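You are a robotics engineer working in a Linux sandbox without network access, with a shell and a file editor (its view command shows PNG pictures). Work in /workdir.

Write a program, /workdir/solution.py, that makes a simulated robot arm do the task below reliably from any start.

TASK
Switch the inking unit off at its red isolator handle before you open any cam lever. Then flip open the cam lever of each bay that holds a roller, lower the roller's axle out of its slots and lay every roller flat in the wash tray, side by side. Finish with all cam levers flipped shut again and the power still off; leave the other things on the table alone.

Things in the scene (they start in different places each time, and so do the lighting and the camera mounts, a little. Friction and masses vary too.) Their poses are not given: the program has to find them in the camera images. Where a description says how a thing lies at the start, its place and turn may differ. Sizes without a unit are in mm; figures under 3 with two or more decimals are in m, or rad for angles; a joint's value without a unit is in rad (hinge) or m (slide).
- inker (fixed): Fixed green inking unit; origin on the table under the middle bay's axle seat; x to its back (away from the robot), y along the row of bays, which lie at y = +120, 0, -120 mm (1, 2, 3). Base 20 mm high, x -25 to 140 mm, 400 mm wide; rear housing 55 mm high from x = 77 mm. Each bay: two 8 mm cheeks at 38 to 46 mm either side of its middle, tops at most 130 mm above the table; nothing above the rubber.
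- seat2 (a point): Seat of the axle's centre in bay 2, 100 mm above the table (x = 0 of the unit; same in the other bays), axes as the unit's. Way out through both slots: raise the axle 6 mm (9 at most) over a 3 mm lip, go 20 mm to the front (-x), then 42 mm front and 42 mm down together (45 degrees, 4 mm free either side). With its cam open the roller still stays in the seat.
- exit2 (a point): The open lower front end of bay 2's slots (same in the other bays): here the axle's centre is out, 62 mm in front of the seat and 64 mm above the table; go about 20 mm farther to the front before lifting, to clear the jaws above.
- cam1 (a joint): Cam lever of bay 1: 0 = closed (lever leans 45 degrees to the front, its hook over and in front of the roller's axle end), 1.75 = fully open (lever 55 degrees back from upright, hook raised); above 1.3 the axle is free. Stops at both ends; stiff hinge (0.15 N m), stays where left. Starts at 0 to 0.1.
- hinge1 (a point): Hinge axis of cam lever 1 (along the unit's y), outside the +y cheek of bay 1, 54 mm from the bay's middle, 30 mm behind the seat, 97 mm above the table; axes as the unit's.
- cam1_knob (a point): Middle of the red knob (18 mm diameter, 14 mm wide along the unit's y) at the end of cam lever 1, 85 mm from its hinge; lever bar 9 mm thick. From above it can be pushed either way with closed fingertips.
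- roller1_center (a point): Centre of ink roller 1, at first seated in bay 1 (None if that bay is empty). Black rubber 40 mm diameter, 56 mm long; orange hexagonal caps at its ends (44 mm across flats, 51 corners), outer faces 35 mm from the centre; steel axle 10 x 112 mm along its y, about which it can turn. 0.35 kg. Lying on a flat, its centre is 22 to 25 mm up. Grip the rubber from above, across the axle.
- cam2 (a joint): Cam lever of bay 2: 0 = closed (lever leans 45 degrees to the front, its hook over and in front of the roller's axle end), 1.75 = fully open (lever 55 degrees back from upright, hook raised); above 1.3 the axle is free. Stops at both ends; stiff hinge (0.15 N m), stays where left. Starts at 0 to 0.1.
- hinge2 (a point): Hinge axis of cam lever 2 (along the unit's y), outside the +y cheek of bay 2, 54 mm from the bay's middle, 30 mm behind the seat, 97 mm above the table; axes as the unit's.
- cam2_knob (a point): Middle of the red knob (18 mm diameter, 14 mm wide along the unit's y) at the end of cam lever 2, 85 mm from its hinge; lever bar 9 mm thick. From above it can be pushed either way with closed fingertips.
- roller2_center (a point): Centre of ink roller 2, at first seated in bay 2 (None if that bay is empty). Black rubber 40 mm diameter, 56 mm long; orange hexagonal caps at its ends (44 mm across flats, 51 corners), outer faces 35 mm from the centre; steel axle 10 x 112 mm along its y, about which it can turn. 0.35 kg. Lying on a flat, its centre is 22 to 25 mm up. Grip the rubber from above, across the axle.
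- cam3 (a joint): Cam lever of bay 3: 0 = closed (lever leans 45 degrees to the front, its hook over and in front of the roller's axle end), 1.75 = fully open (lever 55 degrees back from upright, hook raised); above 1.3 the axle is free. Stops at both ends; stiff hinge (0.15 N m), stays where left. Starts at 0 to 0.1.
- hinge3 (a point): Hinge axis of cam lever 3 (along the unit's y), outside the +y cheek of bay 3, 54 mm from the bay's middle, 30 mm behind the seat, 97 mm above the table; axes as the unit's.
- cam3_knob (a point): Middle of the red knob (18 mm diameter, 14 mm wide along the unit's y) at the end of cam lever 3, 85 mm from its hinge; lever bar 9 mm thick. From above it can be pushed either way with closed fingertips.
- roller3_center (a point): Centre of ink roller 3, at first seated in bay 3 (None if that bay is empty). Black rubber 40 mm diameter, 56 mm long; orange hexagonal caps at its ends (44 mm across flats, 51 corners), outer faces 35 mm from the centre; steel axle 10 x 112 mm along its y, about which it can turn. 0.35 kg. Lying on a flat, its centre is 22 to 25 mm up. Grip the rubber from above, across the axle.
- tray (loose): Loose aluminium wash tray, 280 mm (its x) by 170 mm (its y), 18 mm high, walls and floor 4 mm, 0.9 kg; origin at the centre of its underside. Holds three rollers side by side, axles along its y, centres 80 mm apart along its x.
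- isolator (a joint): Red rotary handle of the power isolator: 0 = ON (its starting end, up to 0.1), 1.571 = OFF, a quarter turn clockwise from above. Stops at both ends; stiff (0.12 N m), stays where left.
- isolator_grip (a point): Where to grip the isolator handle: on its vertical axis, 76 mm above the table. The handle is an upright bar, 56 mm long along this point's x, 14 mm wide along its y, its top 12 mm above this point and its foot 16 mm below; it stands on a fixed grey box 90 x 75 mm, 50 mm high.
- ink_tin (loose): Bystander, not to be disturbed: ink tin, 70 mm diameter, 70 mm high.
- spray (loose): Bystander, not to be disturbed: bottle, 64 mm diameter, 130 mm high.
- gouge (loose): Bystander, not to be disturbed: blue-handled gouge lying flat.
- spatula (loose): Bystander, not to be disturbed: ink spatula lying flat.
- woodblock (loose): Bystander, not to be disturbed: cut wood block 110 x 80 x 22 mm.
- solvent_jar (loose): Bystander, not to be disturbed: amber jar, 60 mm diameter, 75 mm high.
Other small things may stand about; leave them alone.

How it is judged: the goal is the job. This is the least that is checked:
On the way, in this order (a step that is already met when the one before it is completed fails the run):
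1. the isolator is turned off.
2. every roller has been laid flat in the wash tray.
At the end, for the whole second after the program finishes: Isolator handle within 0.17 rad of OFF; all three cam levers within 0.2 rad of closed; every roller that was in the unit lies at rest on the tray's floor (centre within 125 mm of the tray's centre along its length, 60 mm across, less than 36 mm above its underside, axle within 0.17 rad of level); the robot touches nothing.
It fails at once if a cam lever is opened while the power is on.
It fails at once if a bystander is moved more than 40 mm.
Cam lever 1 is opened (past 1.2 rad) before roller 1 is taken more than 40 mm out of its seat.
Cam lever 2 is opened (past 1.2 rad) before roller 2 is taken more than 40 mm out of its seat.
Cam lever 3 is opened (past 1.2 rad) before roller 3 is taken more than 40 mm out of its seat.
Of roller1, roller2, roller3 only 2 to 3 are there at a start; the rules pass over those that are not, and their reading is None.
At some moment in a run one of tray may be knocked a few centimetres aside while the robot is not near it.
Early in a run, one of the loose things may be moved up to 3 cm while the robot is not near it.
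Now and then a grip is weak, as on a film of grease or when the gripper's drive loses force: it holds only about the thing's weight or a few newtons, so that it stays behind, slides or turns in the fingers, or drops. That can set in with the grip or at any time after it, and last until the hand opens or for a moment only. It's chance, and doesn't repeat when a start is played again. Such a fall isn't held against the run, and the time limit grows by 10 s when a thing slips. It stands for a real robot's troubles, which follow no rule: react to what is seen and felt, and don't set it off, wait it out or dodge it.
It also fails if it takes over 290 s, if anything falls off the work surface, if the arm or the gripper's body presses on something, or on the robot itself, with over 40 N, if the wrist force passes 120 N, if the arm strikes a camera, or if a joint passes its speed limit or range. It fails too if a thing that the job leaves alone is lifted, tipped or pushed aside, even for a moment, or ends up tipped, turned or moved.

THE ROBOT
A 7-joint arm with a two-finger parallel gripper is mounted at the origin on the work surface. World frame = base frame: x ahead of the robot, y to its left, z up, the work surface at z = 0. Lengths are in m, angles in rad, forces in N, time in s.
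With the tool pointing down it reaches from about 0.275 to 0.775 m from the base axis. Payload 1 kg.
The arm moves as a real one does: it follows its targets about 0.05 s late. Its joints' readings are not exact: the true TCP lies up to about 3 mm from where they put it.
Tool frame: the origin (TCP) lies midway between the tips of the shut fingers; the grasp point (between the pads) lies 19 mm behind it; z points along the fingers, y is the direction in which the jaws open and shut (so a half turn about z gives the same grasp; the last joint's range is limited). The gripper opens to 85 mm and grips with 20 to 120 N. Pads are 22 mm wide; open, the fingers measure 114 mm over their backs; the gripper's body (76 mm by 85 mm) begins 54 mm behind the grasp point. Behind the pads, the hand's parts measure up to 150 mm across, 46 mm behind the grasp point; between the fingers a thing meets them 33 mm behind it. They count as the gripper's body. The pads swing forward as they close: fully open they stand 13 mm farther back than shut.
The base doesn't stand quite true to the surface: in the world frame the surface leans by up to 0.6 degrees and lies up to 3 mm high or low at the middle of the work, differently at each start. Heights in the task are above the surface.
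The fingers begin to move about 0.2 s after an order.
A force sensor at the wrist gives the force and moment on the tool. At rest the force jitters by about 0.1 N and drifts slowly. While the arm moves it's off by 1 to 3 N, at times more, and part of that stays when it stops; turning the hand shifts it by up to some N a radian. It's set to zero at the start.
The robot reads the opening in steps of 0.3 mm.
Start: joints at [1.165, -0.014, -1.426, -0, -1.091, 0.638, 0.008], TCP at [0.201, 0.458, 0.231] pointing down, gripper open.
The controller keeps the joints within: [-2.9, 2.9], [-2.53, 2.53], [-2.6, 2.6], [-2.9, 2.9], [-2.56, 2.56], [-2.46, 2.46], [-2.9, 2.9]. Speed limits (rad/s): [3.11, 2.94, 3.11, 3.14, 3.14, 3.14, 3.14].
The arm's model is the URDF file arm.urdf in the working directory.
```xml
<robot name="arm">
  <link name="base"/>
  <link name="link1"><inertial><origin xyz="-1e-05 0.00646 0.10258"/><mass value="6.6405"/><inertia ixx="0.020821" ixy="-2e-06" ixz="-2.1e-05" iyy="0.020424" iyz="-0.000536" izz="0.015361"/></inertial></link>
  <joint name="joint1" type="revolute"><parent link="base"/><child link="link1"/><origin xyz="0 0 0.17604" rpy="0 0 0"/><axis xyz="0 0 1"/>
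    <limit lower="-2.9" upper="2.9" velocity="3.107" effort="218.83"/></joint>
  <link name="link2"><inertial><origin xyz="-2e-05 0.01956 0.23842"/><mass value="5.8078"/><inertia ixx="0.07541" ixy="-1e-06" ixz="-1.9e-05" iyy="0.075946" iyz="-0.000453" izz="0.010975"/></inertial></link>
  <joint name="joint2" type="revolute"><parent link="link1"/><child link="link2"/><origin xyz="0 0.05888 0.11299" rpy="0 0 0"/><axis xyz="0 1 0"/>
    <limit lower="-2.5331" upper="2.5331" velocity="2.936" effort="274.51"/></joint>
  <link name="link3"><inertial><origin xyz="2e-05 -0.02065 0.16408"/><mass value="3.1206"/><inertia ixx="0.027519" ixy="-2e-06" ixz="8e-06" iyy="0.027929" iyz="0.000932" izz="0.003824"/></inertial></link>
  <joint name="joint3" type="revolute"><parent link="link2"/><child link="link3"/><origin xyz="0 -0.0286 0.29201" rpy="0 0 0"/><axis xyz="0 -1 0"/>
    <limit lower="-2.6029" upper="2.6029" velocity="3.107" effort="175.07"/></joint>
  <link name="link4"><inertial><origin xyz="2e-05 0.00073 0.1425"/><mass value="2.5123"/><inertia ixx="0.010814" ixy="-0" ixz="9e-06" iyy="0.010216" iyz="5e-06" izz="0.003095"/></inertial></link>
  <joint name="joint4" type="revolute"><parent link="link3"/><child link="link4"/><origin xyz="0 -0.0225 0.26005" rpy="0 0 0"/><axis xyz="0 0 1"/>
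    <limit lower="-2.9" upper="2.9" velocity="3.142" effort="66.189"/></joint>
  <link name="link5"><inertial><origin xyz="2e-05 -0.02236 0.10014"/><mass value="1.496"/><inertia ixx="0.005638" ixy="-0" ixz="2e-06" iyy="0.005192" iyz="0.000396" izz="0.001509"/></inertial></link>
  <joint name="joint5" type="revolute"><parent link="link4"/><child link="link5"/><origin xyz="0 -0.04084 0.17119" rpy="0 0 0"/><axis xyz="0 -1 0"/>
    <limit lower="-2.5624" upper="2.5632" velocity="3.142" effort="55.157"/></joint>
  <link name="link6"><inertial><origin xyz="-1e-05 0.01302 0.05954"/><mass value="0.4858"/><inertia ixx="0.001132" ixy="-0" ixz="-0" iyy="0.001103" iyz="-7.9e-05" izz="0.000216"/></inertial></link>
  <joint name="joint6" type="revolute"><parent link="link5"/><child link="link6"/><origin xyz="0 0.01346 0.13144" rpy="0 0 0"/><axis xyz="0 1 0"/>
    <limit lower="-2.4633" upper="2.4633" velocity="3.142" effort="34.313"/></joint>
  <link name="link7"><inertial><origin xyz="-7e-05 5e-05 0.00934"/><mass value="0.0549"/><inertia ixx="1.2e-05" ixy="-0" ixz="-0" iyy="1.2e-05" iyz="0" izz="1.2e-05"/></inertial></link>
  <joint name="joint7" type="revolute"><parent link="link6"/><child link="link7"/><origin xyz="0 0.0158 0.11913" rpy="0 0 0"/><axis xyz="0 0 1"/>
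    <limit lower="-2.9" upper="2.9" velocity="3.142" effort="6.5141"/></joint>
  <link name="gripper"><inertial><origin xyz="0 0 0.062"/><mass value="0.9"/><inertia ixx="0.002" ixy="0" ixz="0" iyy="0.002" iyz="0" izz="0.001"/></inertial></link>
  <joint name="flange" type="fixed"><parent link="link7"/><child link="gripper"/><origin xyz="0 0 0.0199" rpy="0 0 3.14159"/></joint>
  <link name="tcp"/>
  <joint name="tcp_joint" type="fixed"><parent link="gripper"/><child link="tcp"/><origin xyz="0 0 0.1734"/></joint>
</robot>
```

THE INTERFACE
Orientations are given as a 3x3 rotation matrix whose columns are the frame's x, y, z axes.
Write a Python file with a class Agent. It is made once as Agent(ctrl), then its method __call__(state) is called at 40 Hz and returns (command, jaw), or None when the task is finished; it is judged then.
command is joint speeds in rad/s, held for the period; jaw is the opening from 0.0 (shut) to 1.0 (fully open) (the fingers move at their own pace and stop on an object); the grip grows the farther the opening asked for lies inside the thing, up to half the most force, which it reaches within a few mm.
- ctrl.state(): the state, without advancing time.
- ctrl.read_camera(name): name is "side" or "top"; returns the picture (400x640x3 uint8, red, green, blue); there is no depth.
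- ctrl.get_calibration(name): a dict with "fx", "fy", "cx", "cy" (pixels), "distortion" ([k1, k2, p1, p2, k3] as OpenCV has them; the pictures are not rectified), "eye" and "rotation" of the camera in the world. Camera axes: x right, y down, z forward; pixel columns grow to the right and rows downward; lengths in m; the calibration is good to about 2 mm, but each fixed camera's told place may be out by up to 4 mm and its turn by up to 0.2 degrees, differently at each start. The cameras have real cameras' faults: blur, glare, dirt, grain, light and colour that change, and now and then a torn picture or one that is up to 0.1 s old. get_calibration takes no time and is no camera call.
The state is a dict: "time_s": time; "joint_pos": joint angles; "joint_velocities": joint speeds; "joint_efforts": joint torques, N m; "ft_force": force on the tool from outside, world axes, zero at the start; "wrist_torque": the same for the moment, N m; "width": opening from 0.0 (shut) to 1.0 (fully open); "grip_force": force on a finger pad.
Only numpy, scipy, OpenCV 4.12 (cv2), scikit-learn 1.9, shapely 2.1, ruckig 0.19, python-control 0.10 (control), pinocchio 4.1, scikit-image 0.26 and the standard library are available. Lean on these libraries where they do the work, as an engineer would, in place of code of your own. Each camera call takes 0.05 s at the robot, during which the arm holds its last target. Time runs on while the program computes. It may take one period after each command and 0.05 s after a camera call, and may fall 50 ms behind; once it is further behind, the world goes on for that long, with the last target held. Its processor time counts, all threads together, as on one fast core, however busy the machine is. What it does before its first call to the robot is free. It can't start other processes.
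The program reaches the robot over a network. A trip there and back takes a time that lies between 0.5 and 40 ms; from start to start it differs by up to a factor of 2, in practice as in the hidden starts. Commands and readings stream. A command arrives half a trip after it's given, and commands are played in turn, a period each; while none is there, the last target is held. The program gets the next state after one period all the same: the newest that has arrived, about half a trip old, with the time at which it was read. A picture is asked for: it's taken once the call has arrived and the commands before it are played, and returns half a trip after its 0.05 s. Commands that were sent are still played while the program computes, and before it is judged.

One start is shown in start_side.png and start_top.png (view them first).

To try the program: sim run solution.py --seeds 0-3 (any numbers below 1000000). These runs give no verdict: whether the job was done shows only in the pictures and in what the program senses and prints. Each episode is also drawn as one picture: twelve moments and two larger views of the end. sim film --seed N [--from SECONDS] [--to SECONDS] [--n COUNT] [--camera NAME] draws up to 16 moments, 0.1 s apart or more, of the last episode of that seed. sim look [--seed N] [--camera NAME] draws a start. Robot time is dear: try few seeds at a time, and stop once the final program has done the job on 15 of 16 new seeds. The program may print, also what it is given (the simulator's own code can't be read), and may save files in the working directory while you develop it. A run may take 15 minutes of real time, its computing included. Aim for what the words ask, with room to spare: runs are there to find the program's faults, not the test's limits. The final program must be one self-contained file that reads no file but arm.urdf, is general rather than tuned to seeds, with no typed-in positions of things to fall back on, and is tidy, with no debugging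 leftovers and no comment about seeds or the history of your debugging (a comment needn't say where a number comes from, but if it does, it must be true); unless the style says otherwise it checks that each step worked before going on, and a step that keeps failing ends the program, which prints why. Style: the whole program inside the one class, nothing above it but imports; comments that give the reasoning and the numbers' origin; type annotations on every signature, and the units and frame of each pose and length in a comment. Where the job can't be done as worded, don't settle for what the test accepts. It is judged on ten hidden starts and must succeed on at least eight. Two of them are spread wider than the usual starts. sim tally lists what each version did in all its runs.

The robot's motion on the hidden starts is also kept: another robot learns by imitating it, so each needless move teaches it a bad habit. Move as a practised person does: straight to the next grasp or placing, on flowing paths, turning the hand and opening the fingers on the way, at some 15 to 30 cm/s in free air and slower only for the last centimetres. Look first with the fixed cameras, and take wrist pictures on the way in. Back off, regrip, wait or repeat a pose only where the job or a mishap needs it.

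View /workdir/start_side.png

View /workdir/start_top.png

```bash
cd /workdir; ls -la; cat arm.urdf | head -50; sim --help; sim run --help; sim look --help; sim film --help; nproc; python -V
```

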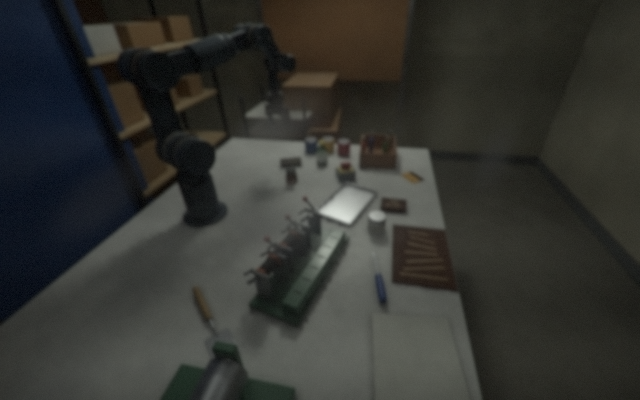

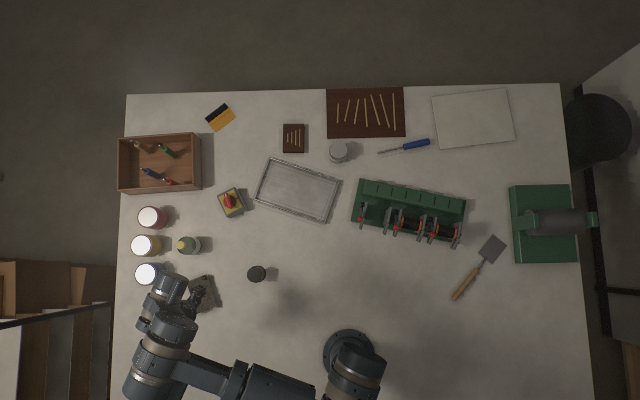

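```text
total 612
drwxr-xr-x  3 agent agent   4096 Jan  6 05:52 .
drwxr-xr-x 23 root  root    4096 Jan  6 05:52 ..
-rw-r--r--  1 agent agent   3490 Jan  1  1970 arm.urdf
drwxr-xr-x  2 agent agent   4096 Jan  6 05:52 pics
-rw-r--r--  1 agent agent 295833 Jan  1  1970 start_side.png
-rw-r--r--  1 agent agent 309724 Jan  1  1970 start_top.png
<robot name="arm">
  <link name="base"/>
  <link name="link1"><inertial><origin xyz="-1e-05 0.00646 0.10258"/><mass value="6.6405"/><inertia ixx="0.020821" ixy="-2e-06" ixz="-2.1e-05" iyy="0.020424" iyz="-0.000536" izz="0.015361"/></inertial></link>
  <joint name="joint1" type="revolute"><parent link="base"/><child link="link1"/><origin xyz="0 0 0.17604" rpy="0 0 0"/><axis xyz="0 0 1"/>
    <limit lower="-2.9" upper="2.9" velocity="3.107" effort="218.83"/></joint>
  <link name="link2"><inertial><origin xyz="-2e-05 0.01956 0.23842"/><mass value="5.8078"/><inertia ixx="0.07541" ixy="-1e-06" ixz="-1.9e-05" iyy="0.075946" iyz="-0.000453" izz="0.010975"/></inertial></link>
  <joint name="joint2" type="revolute"><parent link="link1"/><child link="link2"/><origin xyz="0 0.05888 0.11299" rpy="0 0 0"/><axis xyz="0 1 0"/>
    <limit lower="-2.5331" upper="2.5331" velocity="2.936" effort="274.51"/></joint>
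  <link name="link3"><inertial><origin xyz="2e-05 -0.02065 0.16408"/><mass value="3.1206"/><inertia ixx="0.027519" ixy="-2e-06" ixz="8e-06" iyy="0.027929" iyz="0.000932" izz="0.003824"/></inertial></link>
  <joint name="joint3" type="revolute"><parent link="link2"/><child link="link3"/><origin xyz="0 -0.0286 0.29201" rpy="0 0 0"/><axis xyz="0 -1 0"/>
    <limit lower="-2.6029" upper="2.6029" velocity="3.107" effort="175.07"/></joint>
  <link name="link4"><inertial><origin xyz="2e-05 0.00073 0.1425"/><mass value="2.5123"/><inertia ixx="0.010814" ixy="-0" ixz="9e-06" iyy="0.010216" iyz="5e-06" izz="0.003095"/></inertial></link>
  <joint name="joint4" type="revolute"><parent link="link3"/><child link="link4"/><origin xyz="0 -0.0225 0.26005" rpy="0 0 0"/><axis xyz="0 0 1"/>
    <limit lower="-2.9" upper="2.9" velocity="3.142" effort="66.189"/></joint>
  <link name="link5"><inertial><origin xyz="2e-05 -0.02236 0.10014"/><mass value="1.496"/><inertia ixx="0.005638" ixy="-0" ixz="2e-06" iyy="0.005192" iyz="0.000396" izz="0.001509"/></inertial></link>
  <joint name="joint5" type="revolute"><parent link="link4"/><child link="link5"/><origin xyz="0 -0.04084 0.17119" rpy="0 0 0"/><axis xyz="0 -1 0"/>
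    <limit lower="-2.5624" upper="2.5632" velocity="3.142" effort="55.157"/></joint>
  <link name="link6"><inertial><origin xyz="-1e-05 0.01302 0.05954"/><mass value="0.4858"/><inertia ixx="0.001132" ixy="-0" ixz="-0" iyy="0.001103" iyz="-7.9e-05" izz="0.000216"/></inertial></link>
  <joint name="joint6" type="revolute"><parent link="link5"/><child link="link6"/><origin xyz="0 0.01346 0.13144" rpy="0 0 0"/><axis xyz="0 1 0"/>
    <limit lower="-2.4633" upper="2.4633" velocity="3.142" effort="34.313"/></joint>
  <link name="link7"><inertial><origin xyz="-7e-05 5e-05 0.00934"/><mass value="0.0549"/><inertia ixx="1.2e-05" ixy="-0" ixz="-0" iyy="1.2e-05" iyz="0" izz="1.2e-05"/></inertial></link>
  <joint name="joint7" type="revolute"><parent link="link6"/><child link="link7"/><origin xyz="0 0.0158 0.11913" rpy="0 0 0"/><axis xyz="0 0 1"/>
    <limit lower="-2.9" upper="2.9" velocity="3.142" effort="6.5141"/></joint>
  <link name="gripper"><inertial><origin xyz="0 0 0.062"/><mass value="0.9"/><inertia ixx="0.002" ixy="0" ixz="0" iyy="0.002" iyz="0" izz="0.001"/></inertial></link>
  <joint name="flange" type="fixed"><parent link="link7"/><child link="gripper"/><origin xyz="0 0 0.0199" rpy="0 0 3.14159"/></joint>
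  <link name="tcp"/>
  <joint name="tcp_joint" type="fixed"><parent link="gripper"/><child link="tcp"/><origin xyz="0 0 0.1734"/></joint>
</robot>usage: sim [-h] {run,look,film,tally} ...

positional arguments:
  {run,look,film,tally}

options:
  -h, --help            show this help message and exit
usage: sim run [-h] [--seeds SEEDS] [--film] program

positional arguments:
  program

options:
  -h, --help     show this help message and exit
  --seeds SEEDS
  --film
usage: sim look [-h] [--seed SEED] [--camera CAMERA]

options:
  -h, --help       show this help message and exit
  --seed SEED
  --camera CAMERA
usage: sim film [-h] [--seed SEED] [--from START] [--to STOP] [--n N]
                [--camera CAMERA]

options:
  -h, --help       show this help message and exit
  --seed SEED
  --from START
  --to STOP
  --n N
  --camera CAMERA
4
Python 3.13.15
```

```bash
cd /workdir; ls pics; for s in 0 1 2 3; do sim look --seed $s; done; sim look --seed 0 --camera top; ls -la pics; python -c "
import cv2
a=cv2.imread('start_top.png');cv2.imwrite('/tmp/a.png',cv2.resize(a[140:270,200:490],None,fx=5,fy=5,interpolation=cv2.INTER_CUBIC))"; python -c "import mujoco"; python -c "import matplotlib"
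```

View /tmp/a.png

```text
picture: /workdir/pics/look_1.png
picture: /workdir/pics/look_2.png
picture: /workdir/pics/look_3.png
picture: /workdir/pics/look_4.png
picture: /workdir/pics/look_5.png
total 1464
drwxr-xr-x 2 agent agent   4096 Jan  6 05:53 .
drwxr-xr-x 3 agent agent   4096 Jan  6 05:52 ..
-rw-r--r-- 1 agent agent 296998 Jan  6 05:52 look_1.png
-rw-r--r-- 1 agent agent 289245 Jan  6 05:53 look_2.png
-rw-r--r-- 1 agent agent 292160 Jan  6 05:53 look_3.png
-rw-r--r-- 1 agent agent 295874 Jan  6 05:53 look_4.png
-rw-r--r-- 1 agent agent 303519 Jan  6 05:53 look_5.png
```

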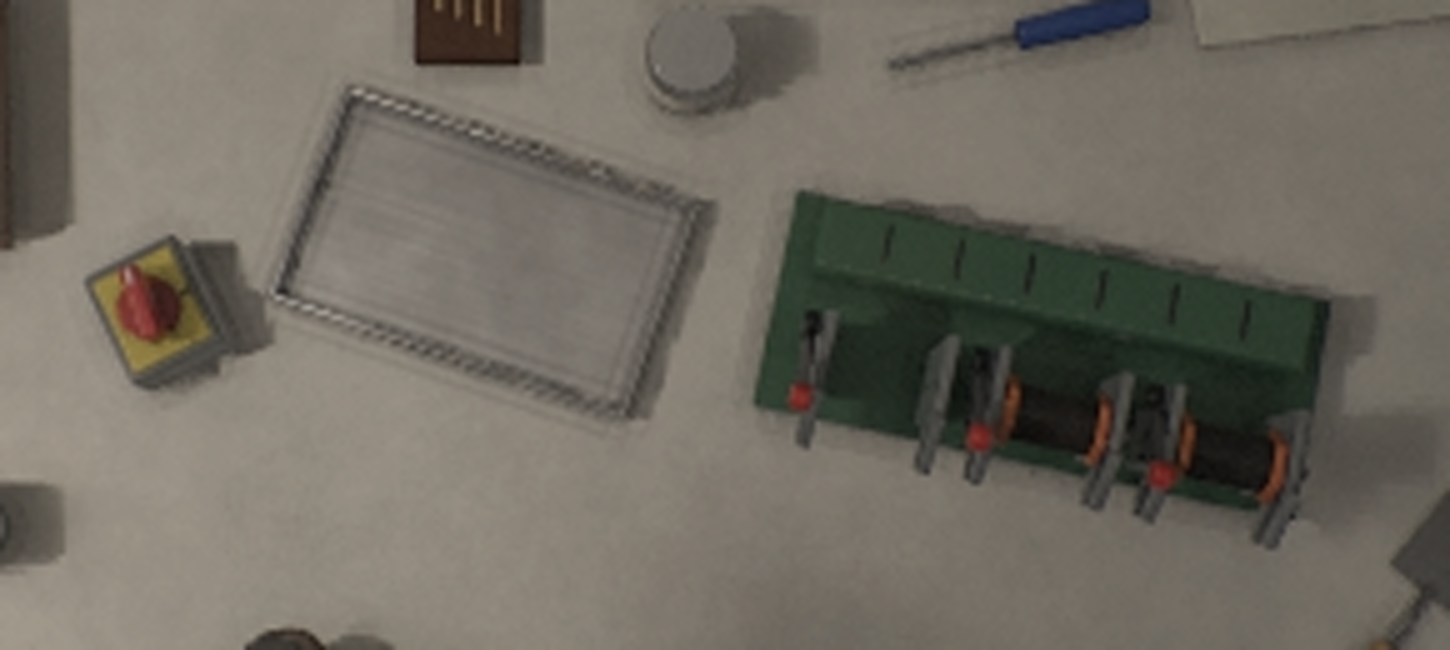

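```bash
cd /workdir; mkdir -p data dev; cat > dev/probe.py <<'E'
import numpy as np, pickle, time, os
class Agent:
    def __init__(s, ctrl):
        s.c=ctrl
    def __call__(s, st):
        c=s.c
        d=dict(st=st,cal={n:c.get_calibration(n) for n in('top','side')},top=[],side=[])
        for i in range(4): d['top'].append(c.read_camera('top'))
        for i in range(2): d['side'].append(c.read_camera('side'))
        n=len(os.listdir('/workdir/data'))
        fn='/workdir/data/p_%d.pkl'%(abs(hash(tuple(np.ravel(d['cal']['top']['eye']))))%10**8)
        pickle.dump(d,open(fn,'wb')); print(fn); print(st); print(d['cal']); print(c.state()['time_s'])
        return None
E
time sim run dev/probe.py --seeds 0-1; ls data
```

View /workdir/pics/look_2.png

```text
seed 0: ran (1.62 s)
  peaks (forces smoothed over 0.04 s; joint_speed as a share of its limit): {'wrist_N': 0.03, 'joint_speed': 0.0}
  printed:
    /workdir/data/p_10408440.pkl
    {'time_s': 0.0, 'joint_pos': array([ 1.16459707e+00, -1.37448858e-02, -1.42676892e+00,  5.88741278e-05,
           -1.09149115e+00,  6.38389405e-01,  7.60718277e-03]), 'joint_velocities': array([-1.65289961e-03, -7.45549164e-04, -7.08515351e-04,  3.50094974e-05,
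           -7.01957255e-05,  2.72142547e-03,  2.88561723e-04]), 'joint_efforts': array([-5.39810301e-02, -3.58343300e+01,  2.89800288e+01, -1.10553423e+00,
            1.92686973e+00,  7.00670457e-03,  3.88413116e-03]), 'ft_force': array([0., 0., 0.]), 'wrist_torque': array([-0.00145594, -0.00094176, -0.00218997]), 'grip_force': 0.0, 'width': 0.9985011709601873}
    {'top': {'fx': 385.01666666666665, 'fy': 385.1333333333334, 'cx': 322.5444444444445, 'cy': 201.2722222222222, 'distortion': array([ 5.900e-03, -4.444e-02, -1.500e-04, -7.000e-05,  3.001e-02]), 'eye': array([0.31834623, 0.04400217, 1.40705822]), 'rotation': array([[-0.00588149, -0.98477022,  0.17376141],
           [-0.99997425,  0.00650645,  0.00302723],
           [-0.0041117 , -0.17373913, -0.98478313]])}, 'side': {'fx': 293.4666666666667, 'fy': 293.4666666666667, 'cx': 327.0333333333333, 'cy': 193.56666666666666, 'distortion': array([0., 0., 0., 0., 0.]), 'eye': array([ 0.72894878, -0.89784034,  0.7231879 ]), 'rotation': array([[ 0.9810731 ,  0.11120335, -0.1585225 ],
           [ 0.19335149, -0.51808648,  0.83318762],
           [ 0.01052489, -0.84806852, -0.52978204]])}}
    0.3167
seed 1: ran (1.61 s)
  peaks (forces smoothed over 0.04 s; joint_speed as a share of its limit): {'wrist_N': 0.02, 'joint_speed': 0.0}
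  printed:
    /workdir/data/p_72033215.pkl
    {'time_s': 0.0, 'joint_pos': array([ 1.16460484e+00, -1.37460190e-02, -1.42677407e+00,  5.57765930e-05,
           -1.09149104e+00,  6.38404017e-01,  7.59810419e-03]), 'joint_velocities': array([-0.00139531, -0.0002045 ,  0.00186239,  0.00132613,  0.0006504 ,
            0.00129124,  0.00046117]), 'joint_efforts': array([-2.37779362e-01, -3.54186412e+01,  2.89826115e+01, -1.12415915e+00,
            1.97082829e+00, -1.09986236e-02,  3.81281286e-03]), 'ft_force': array([0., 0., 0.]), 'wrist_torque': array([ 0.00216108, -0.00494446,  0.00146287]), 'grip_force': 0.0, 'width': 0.9985011709601873}
    {'top': {'fx': 385.01666666666665, 'fy': 385.1333333333334, 'cx': 322.5444444444445, 'cy': 201.2722222222222, 'distortion': array([ 5.900e-03, -4.444e-02, -1.500e-04, -7.000e-05,  3.001e-02]), 'eye': array([0.31489935, 0.06243432, 1.42883479]), 'rotation': array([[-1.99605041e-02, -9.84758074e-01,  1.72780539e-01],
           [-9.99796538e-01,  2.01628705e-02, -5.83939880e-04],
           [-2.90871212e-03, -1.72757041e-01, -9.84960174e-01]])}, 'side': {'fx': 293.4666666666667, 'fy': 293.4666666666667, 'cx': 327.0333333333333, 'cy': 193.56666666666666, 'distortion': array([0., 0., 0., 0., 0.]), 'eye': array([ 0.73446   , -0.87885784,  0.73883327]), 'rotation': array([[ 0.98404806,  0.06944904, -0.16378722],
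           [ 0.17510927, -0.54063023,  0.82283394],
           [-0.0314033 , -0.8383888 , -0.5441673 ]])}}
    0.3083
2 run
p_10408440.pkl
p_72033215.pkl

real	0m16.155s
user	0m0.085s
sys	0m0.037s
```

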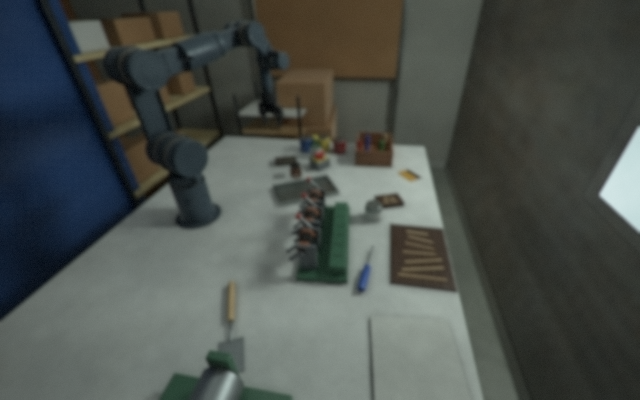

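```bash
cd /workdir; mv data/p_10408440.pkl data/s0.pkl; mv data/p_72033215.pkl data/s1.pkl; sim run dev/probe.py --seeds 2-19 > /tmp/o.txt; grep -E "^seed|pkl|^    0\.[0-9]+$" /tmp/o.txt | paste - - - | head -30
python - <<'E'
import re,os,pickle,cv2,numpy as np
t=open('/tmp/o.txt').read()
for s,f in re.findall(r'seed (\d+):.*?(/workdir/data/p_\d+.pkl)',t,re.S): os.rename(f,f'data/s{s}.pkl')
for k in range(2):
  ims=[pickle.load(open(f'data/s{i}.pkl','rb'))['top'][0][70:370,100:580,::-1] for i in range(k*10,k*10+10)]
  ims+= [ims[0]*0]*2
  cv2.imwrite(f'/tmp/m{k}.png',np.vstack([np.hstack(ims[j*4:j*4+4]) for j in range(3)]))
E
```

View /tmp/m0.png

View /tmp/m1.png

```text
seed 2: ran (1.62 s)	    /workdir/data/p_96723644.pkl	    0.3167
seed 3: ran (1.61 s)	    /workdir/data/p_42795996.pkl	    0.3083
seed 4: ran (1.61 s)	    /workdir/data/p_6609491.pkl	    0.3083
seed 5: ran (1.61 s)	    /workdir/data/p_33802210.pkl	    0.3083
seed 6: ran (1.61 s)	    /workdir/data/p_16486080.pkl	    0.3083
seed 7: ran (1.61 s)	    /workdir/data/p_4346551.pkl	    0.3083
seed 8: ran (1.61 s)	    /workdir/data/p_92624169.pkl	    0.3083
seed 9: ran (1.62 s)	    /workdir/data/p_26688826.pkl	    0.3167
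seed 10: ran (1.62 s)	    /workdir/data/p_34946397.pkl	    0.3167
seed 11: ran (1.62 s)	    /workdir/data/p_30914066.pkl	    0.3167
seed 12: ran (1.61 s)	    /workdir/data/p_43084444.pkl	    0.3083
seed 13: ran (1.61 s)	    /workdir/data/p_27567242.pkl	    0.3083
seed 14: ran (1.61 s)	    /workdir/data/p_89565963.pkl	    0.3083
seed 15: ran (1.62 s)	    /workdir/data/p_51934091.pkl	    0.3167
seed 16: ran (1.62 s)	    /workdir/data/p_20883546.pkl	    0.3167
seed 17: ran (1.62 s)	    /workdir/data/p_8246006.pkl	    0.3167
seed 18: ran (1.62 s)	    /workdir/data/p_70393243.pkl	    0.3167
seed 19: ran (1.62 s)	    /workdir/data/p_31284238.pkl	    0.3167
```

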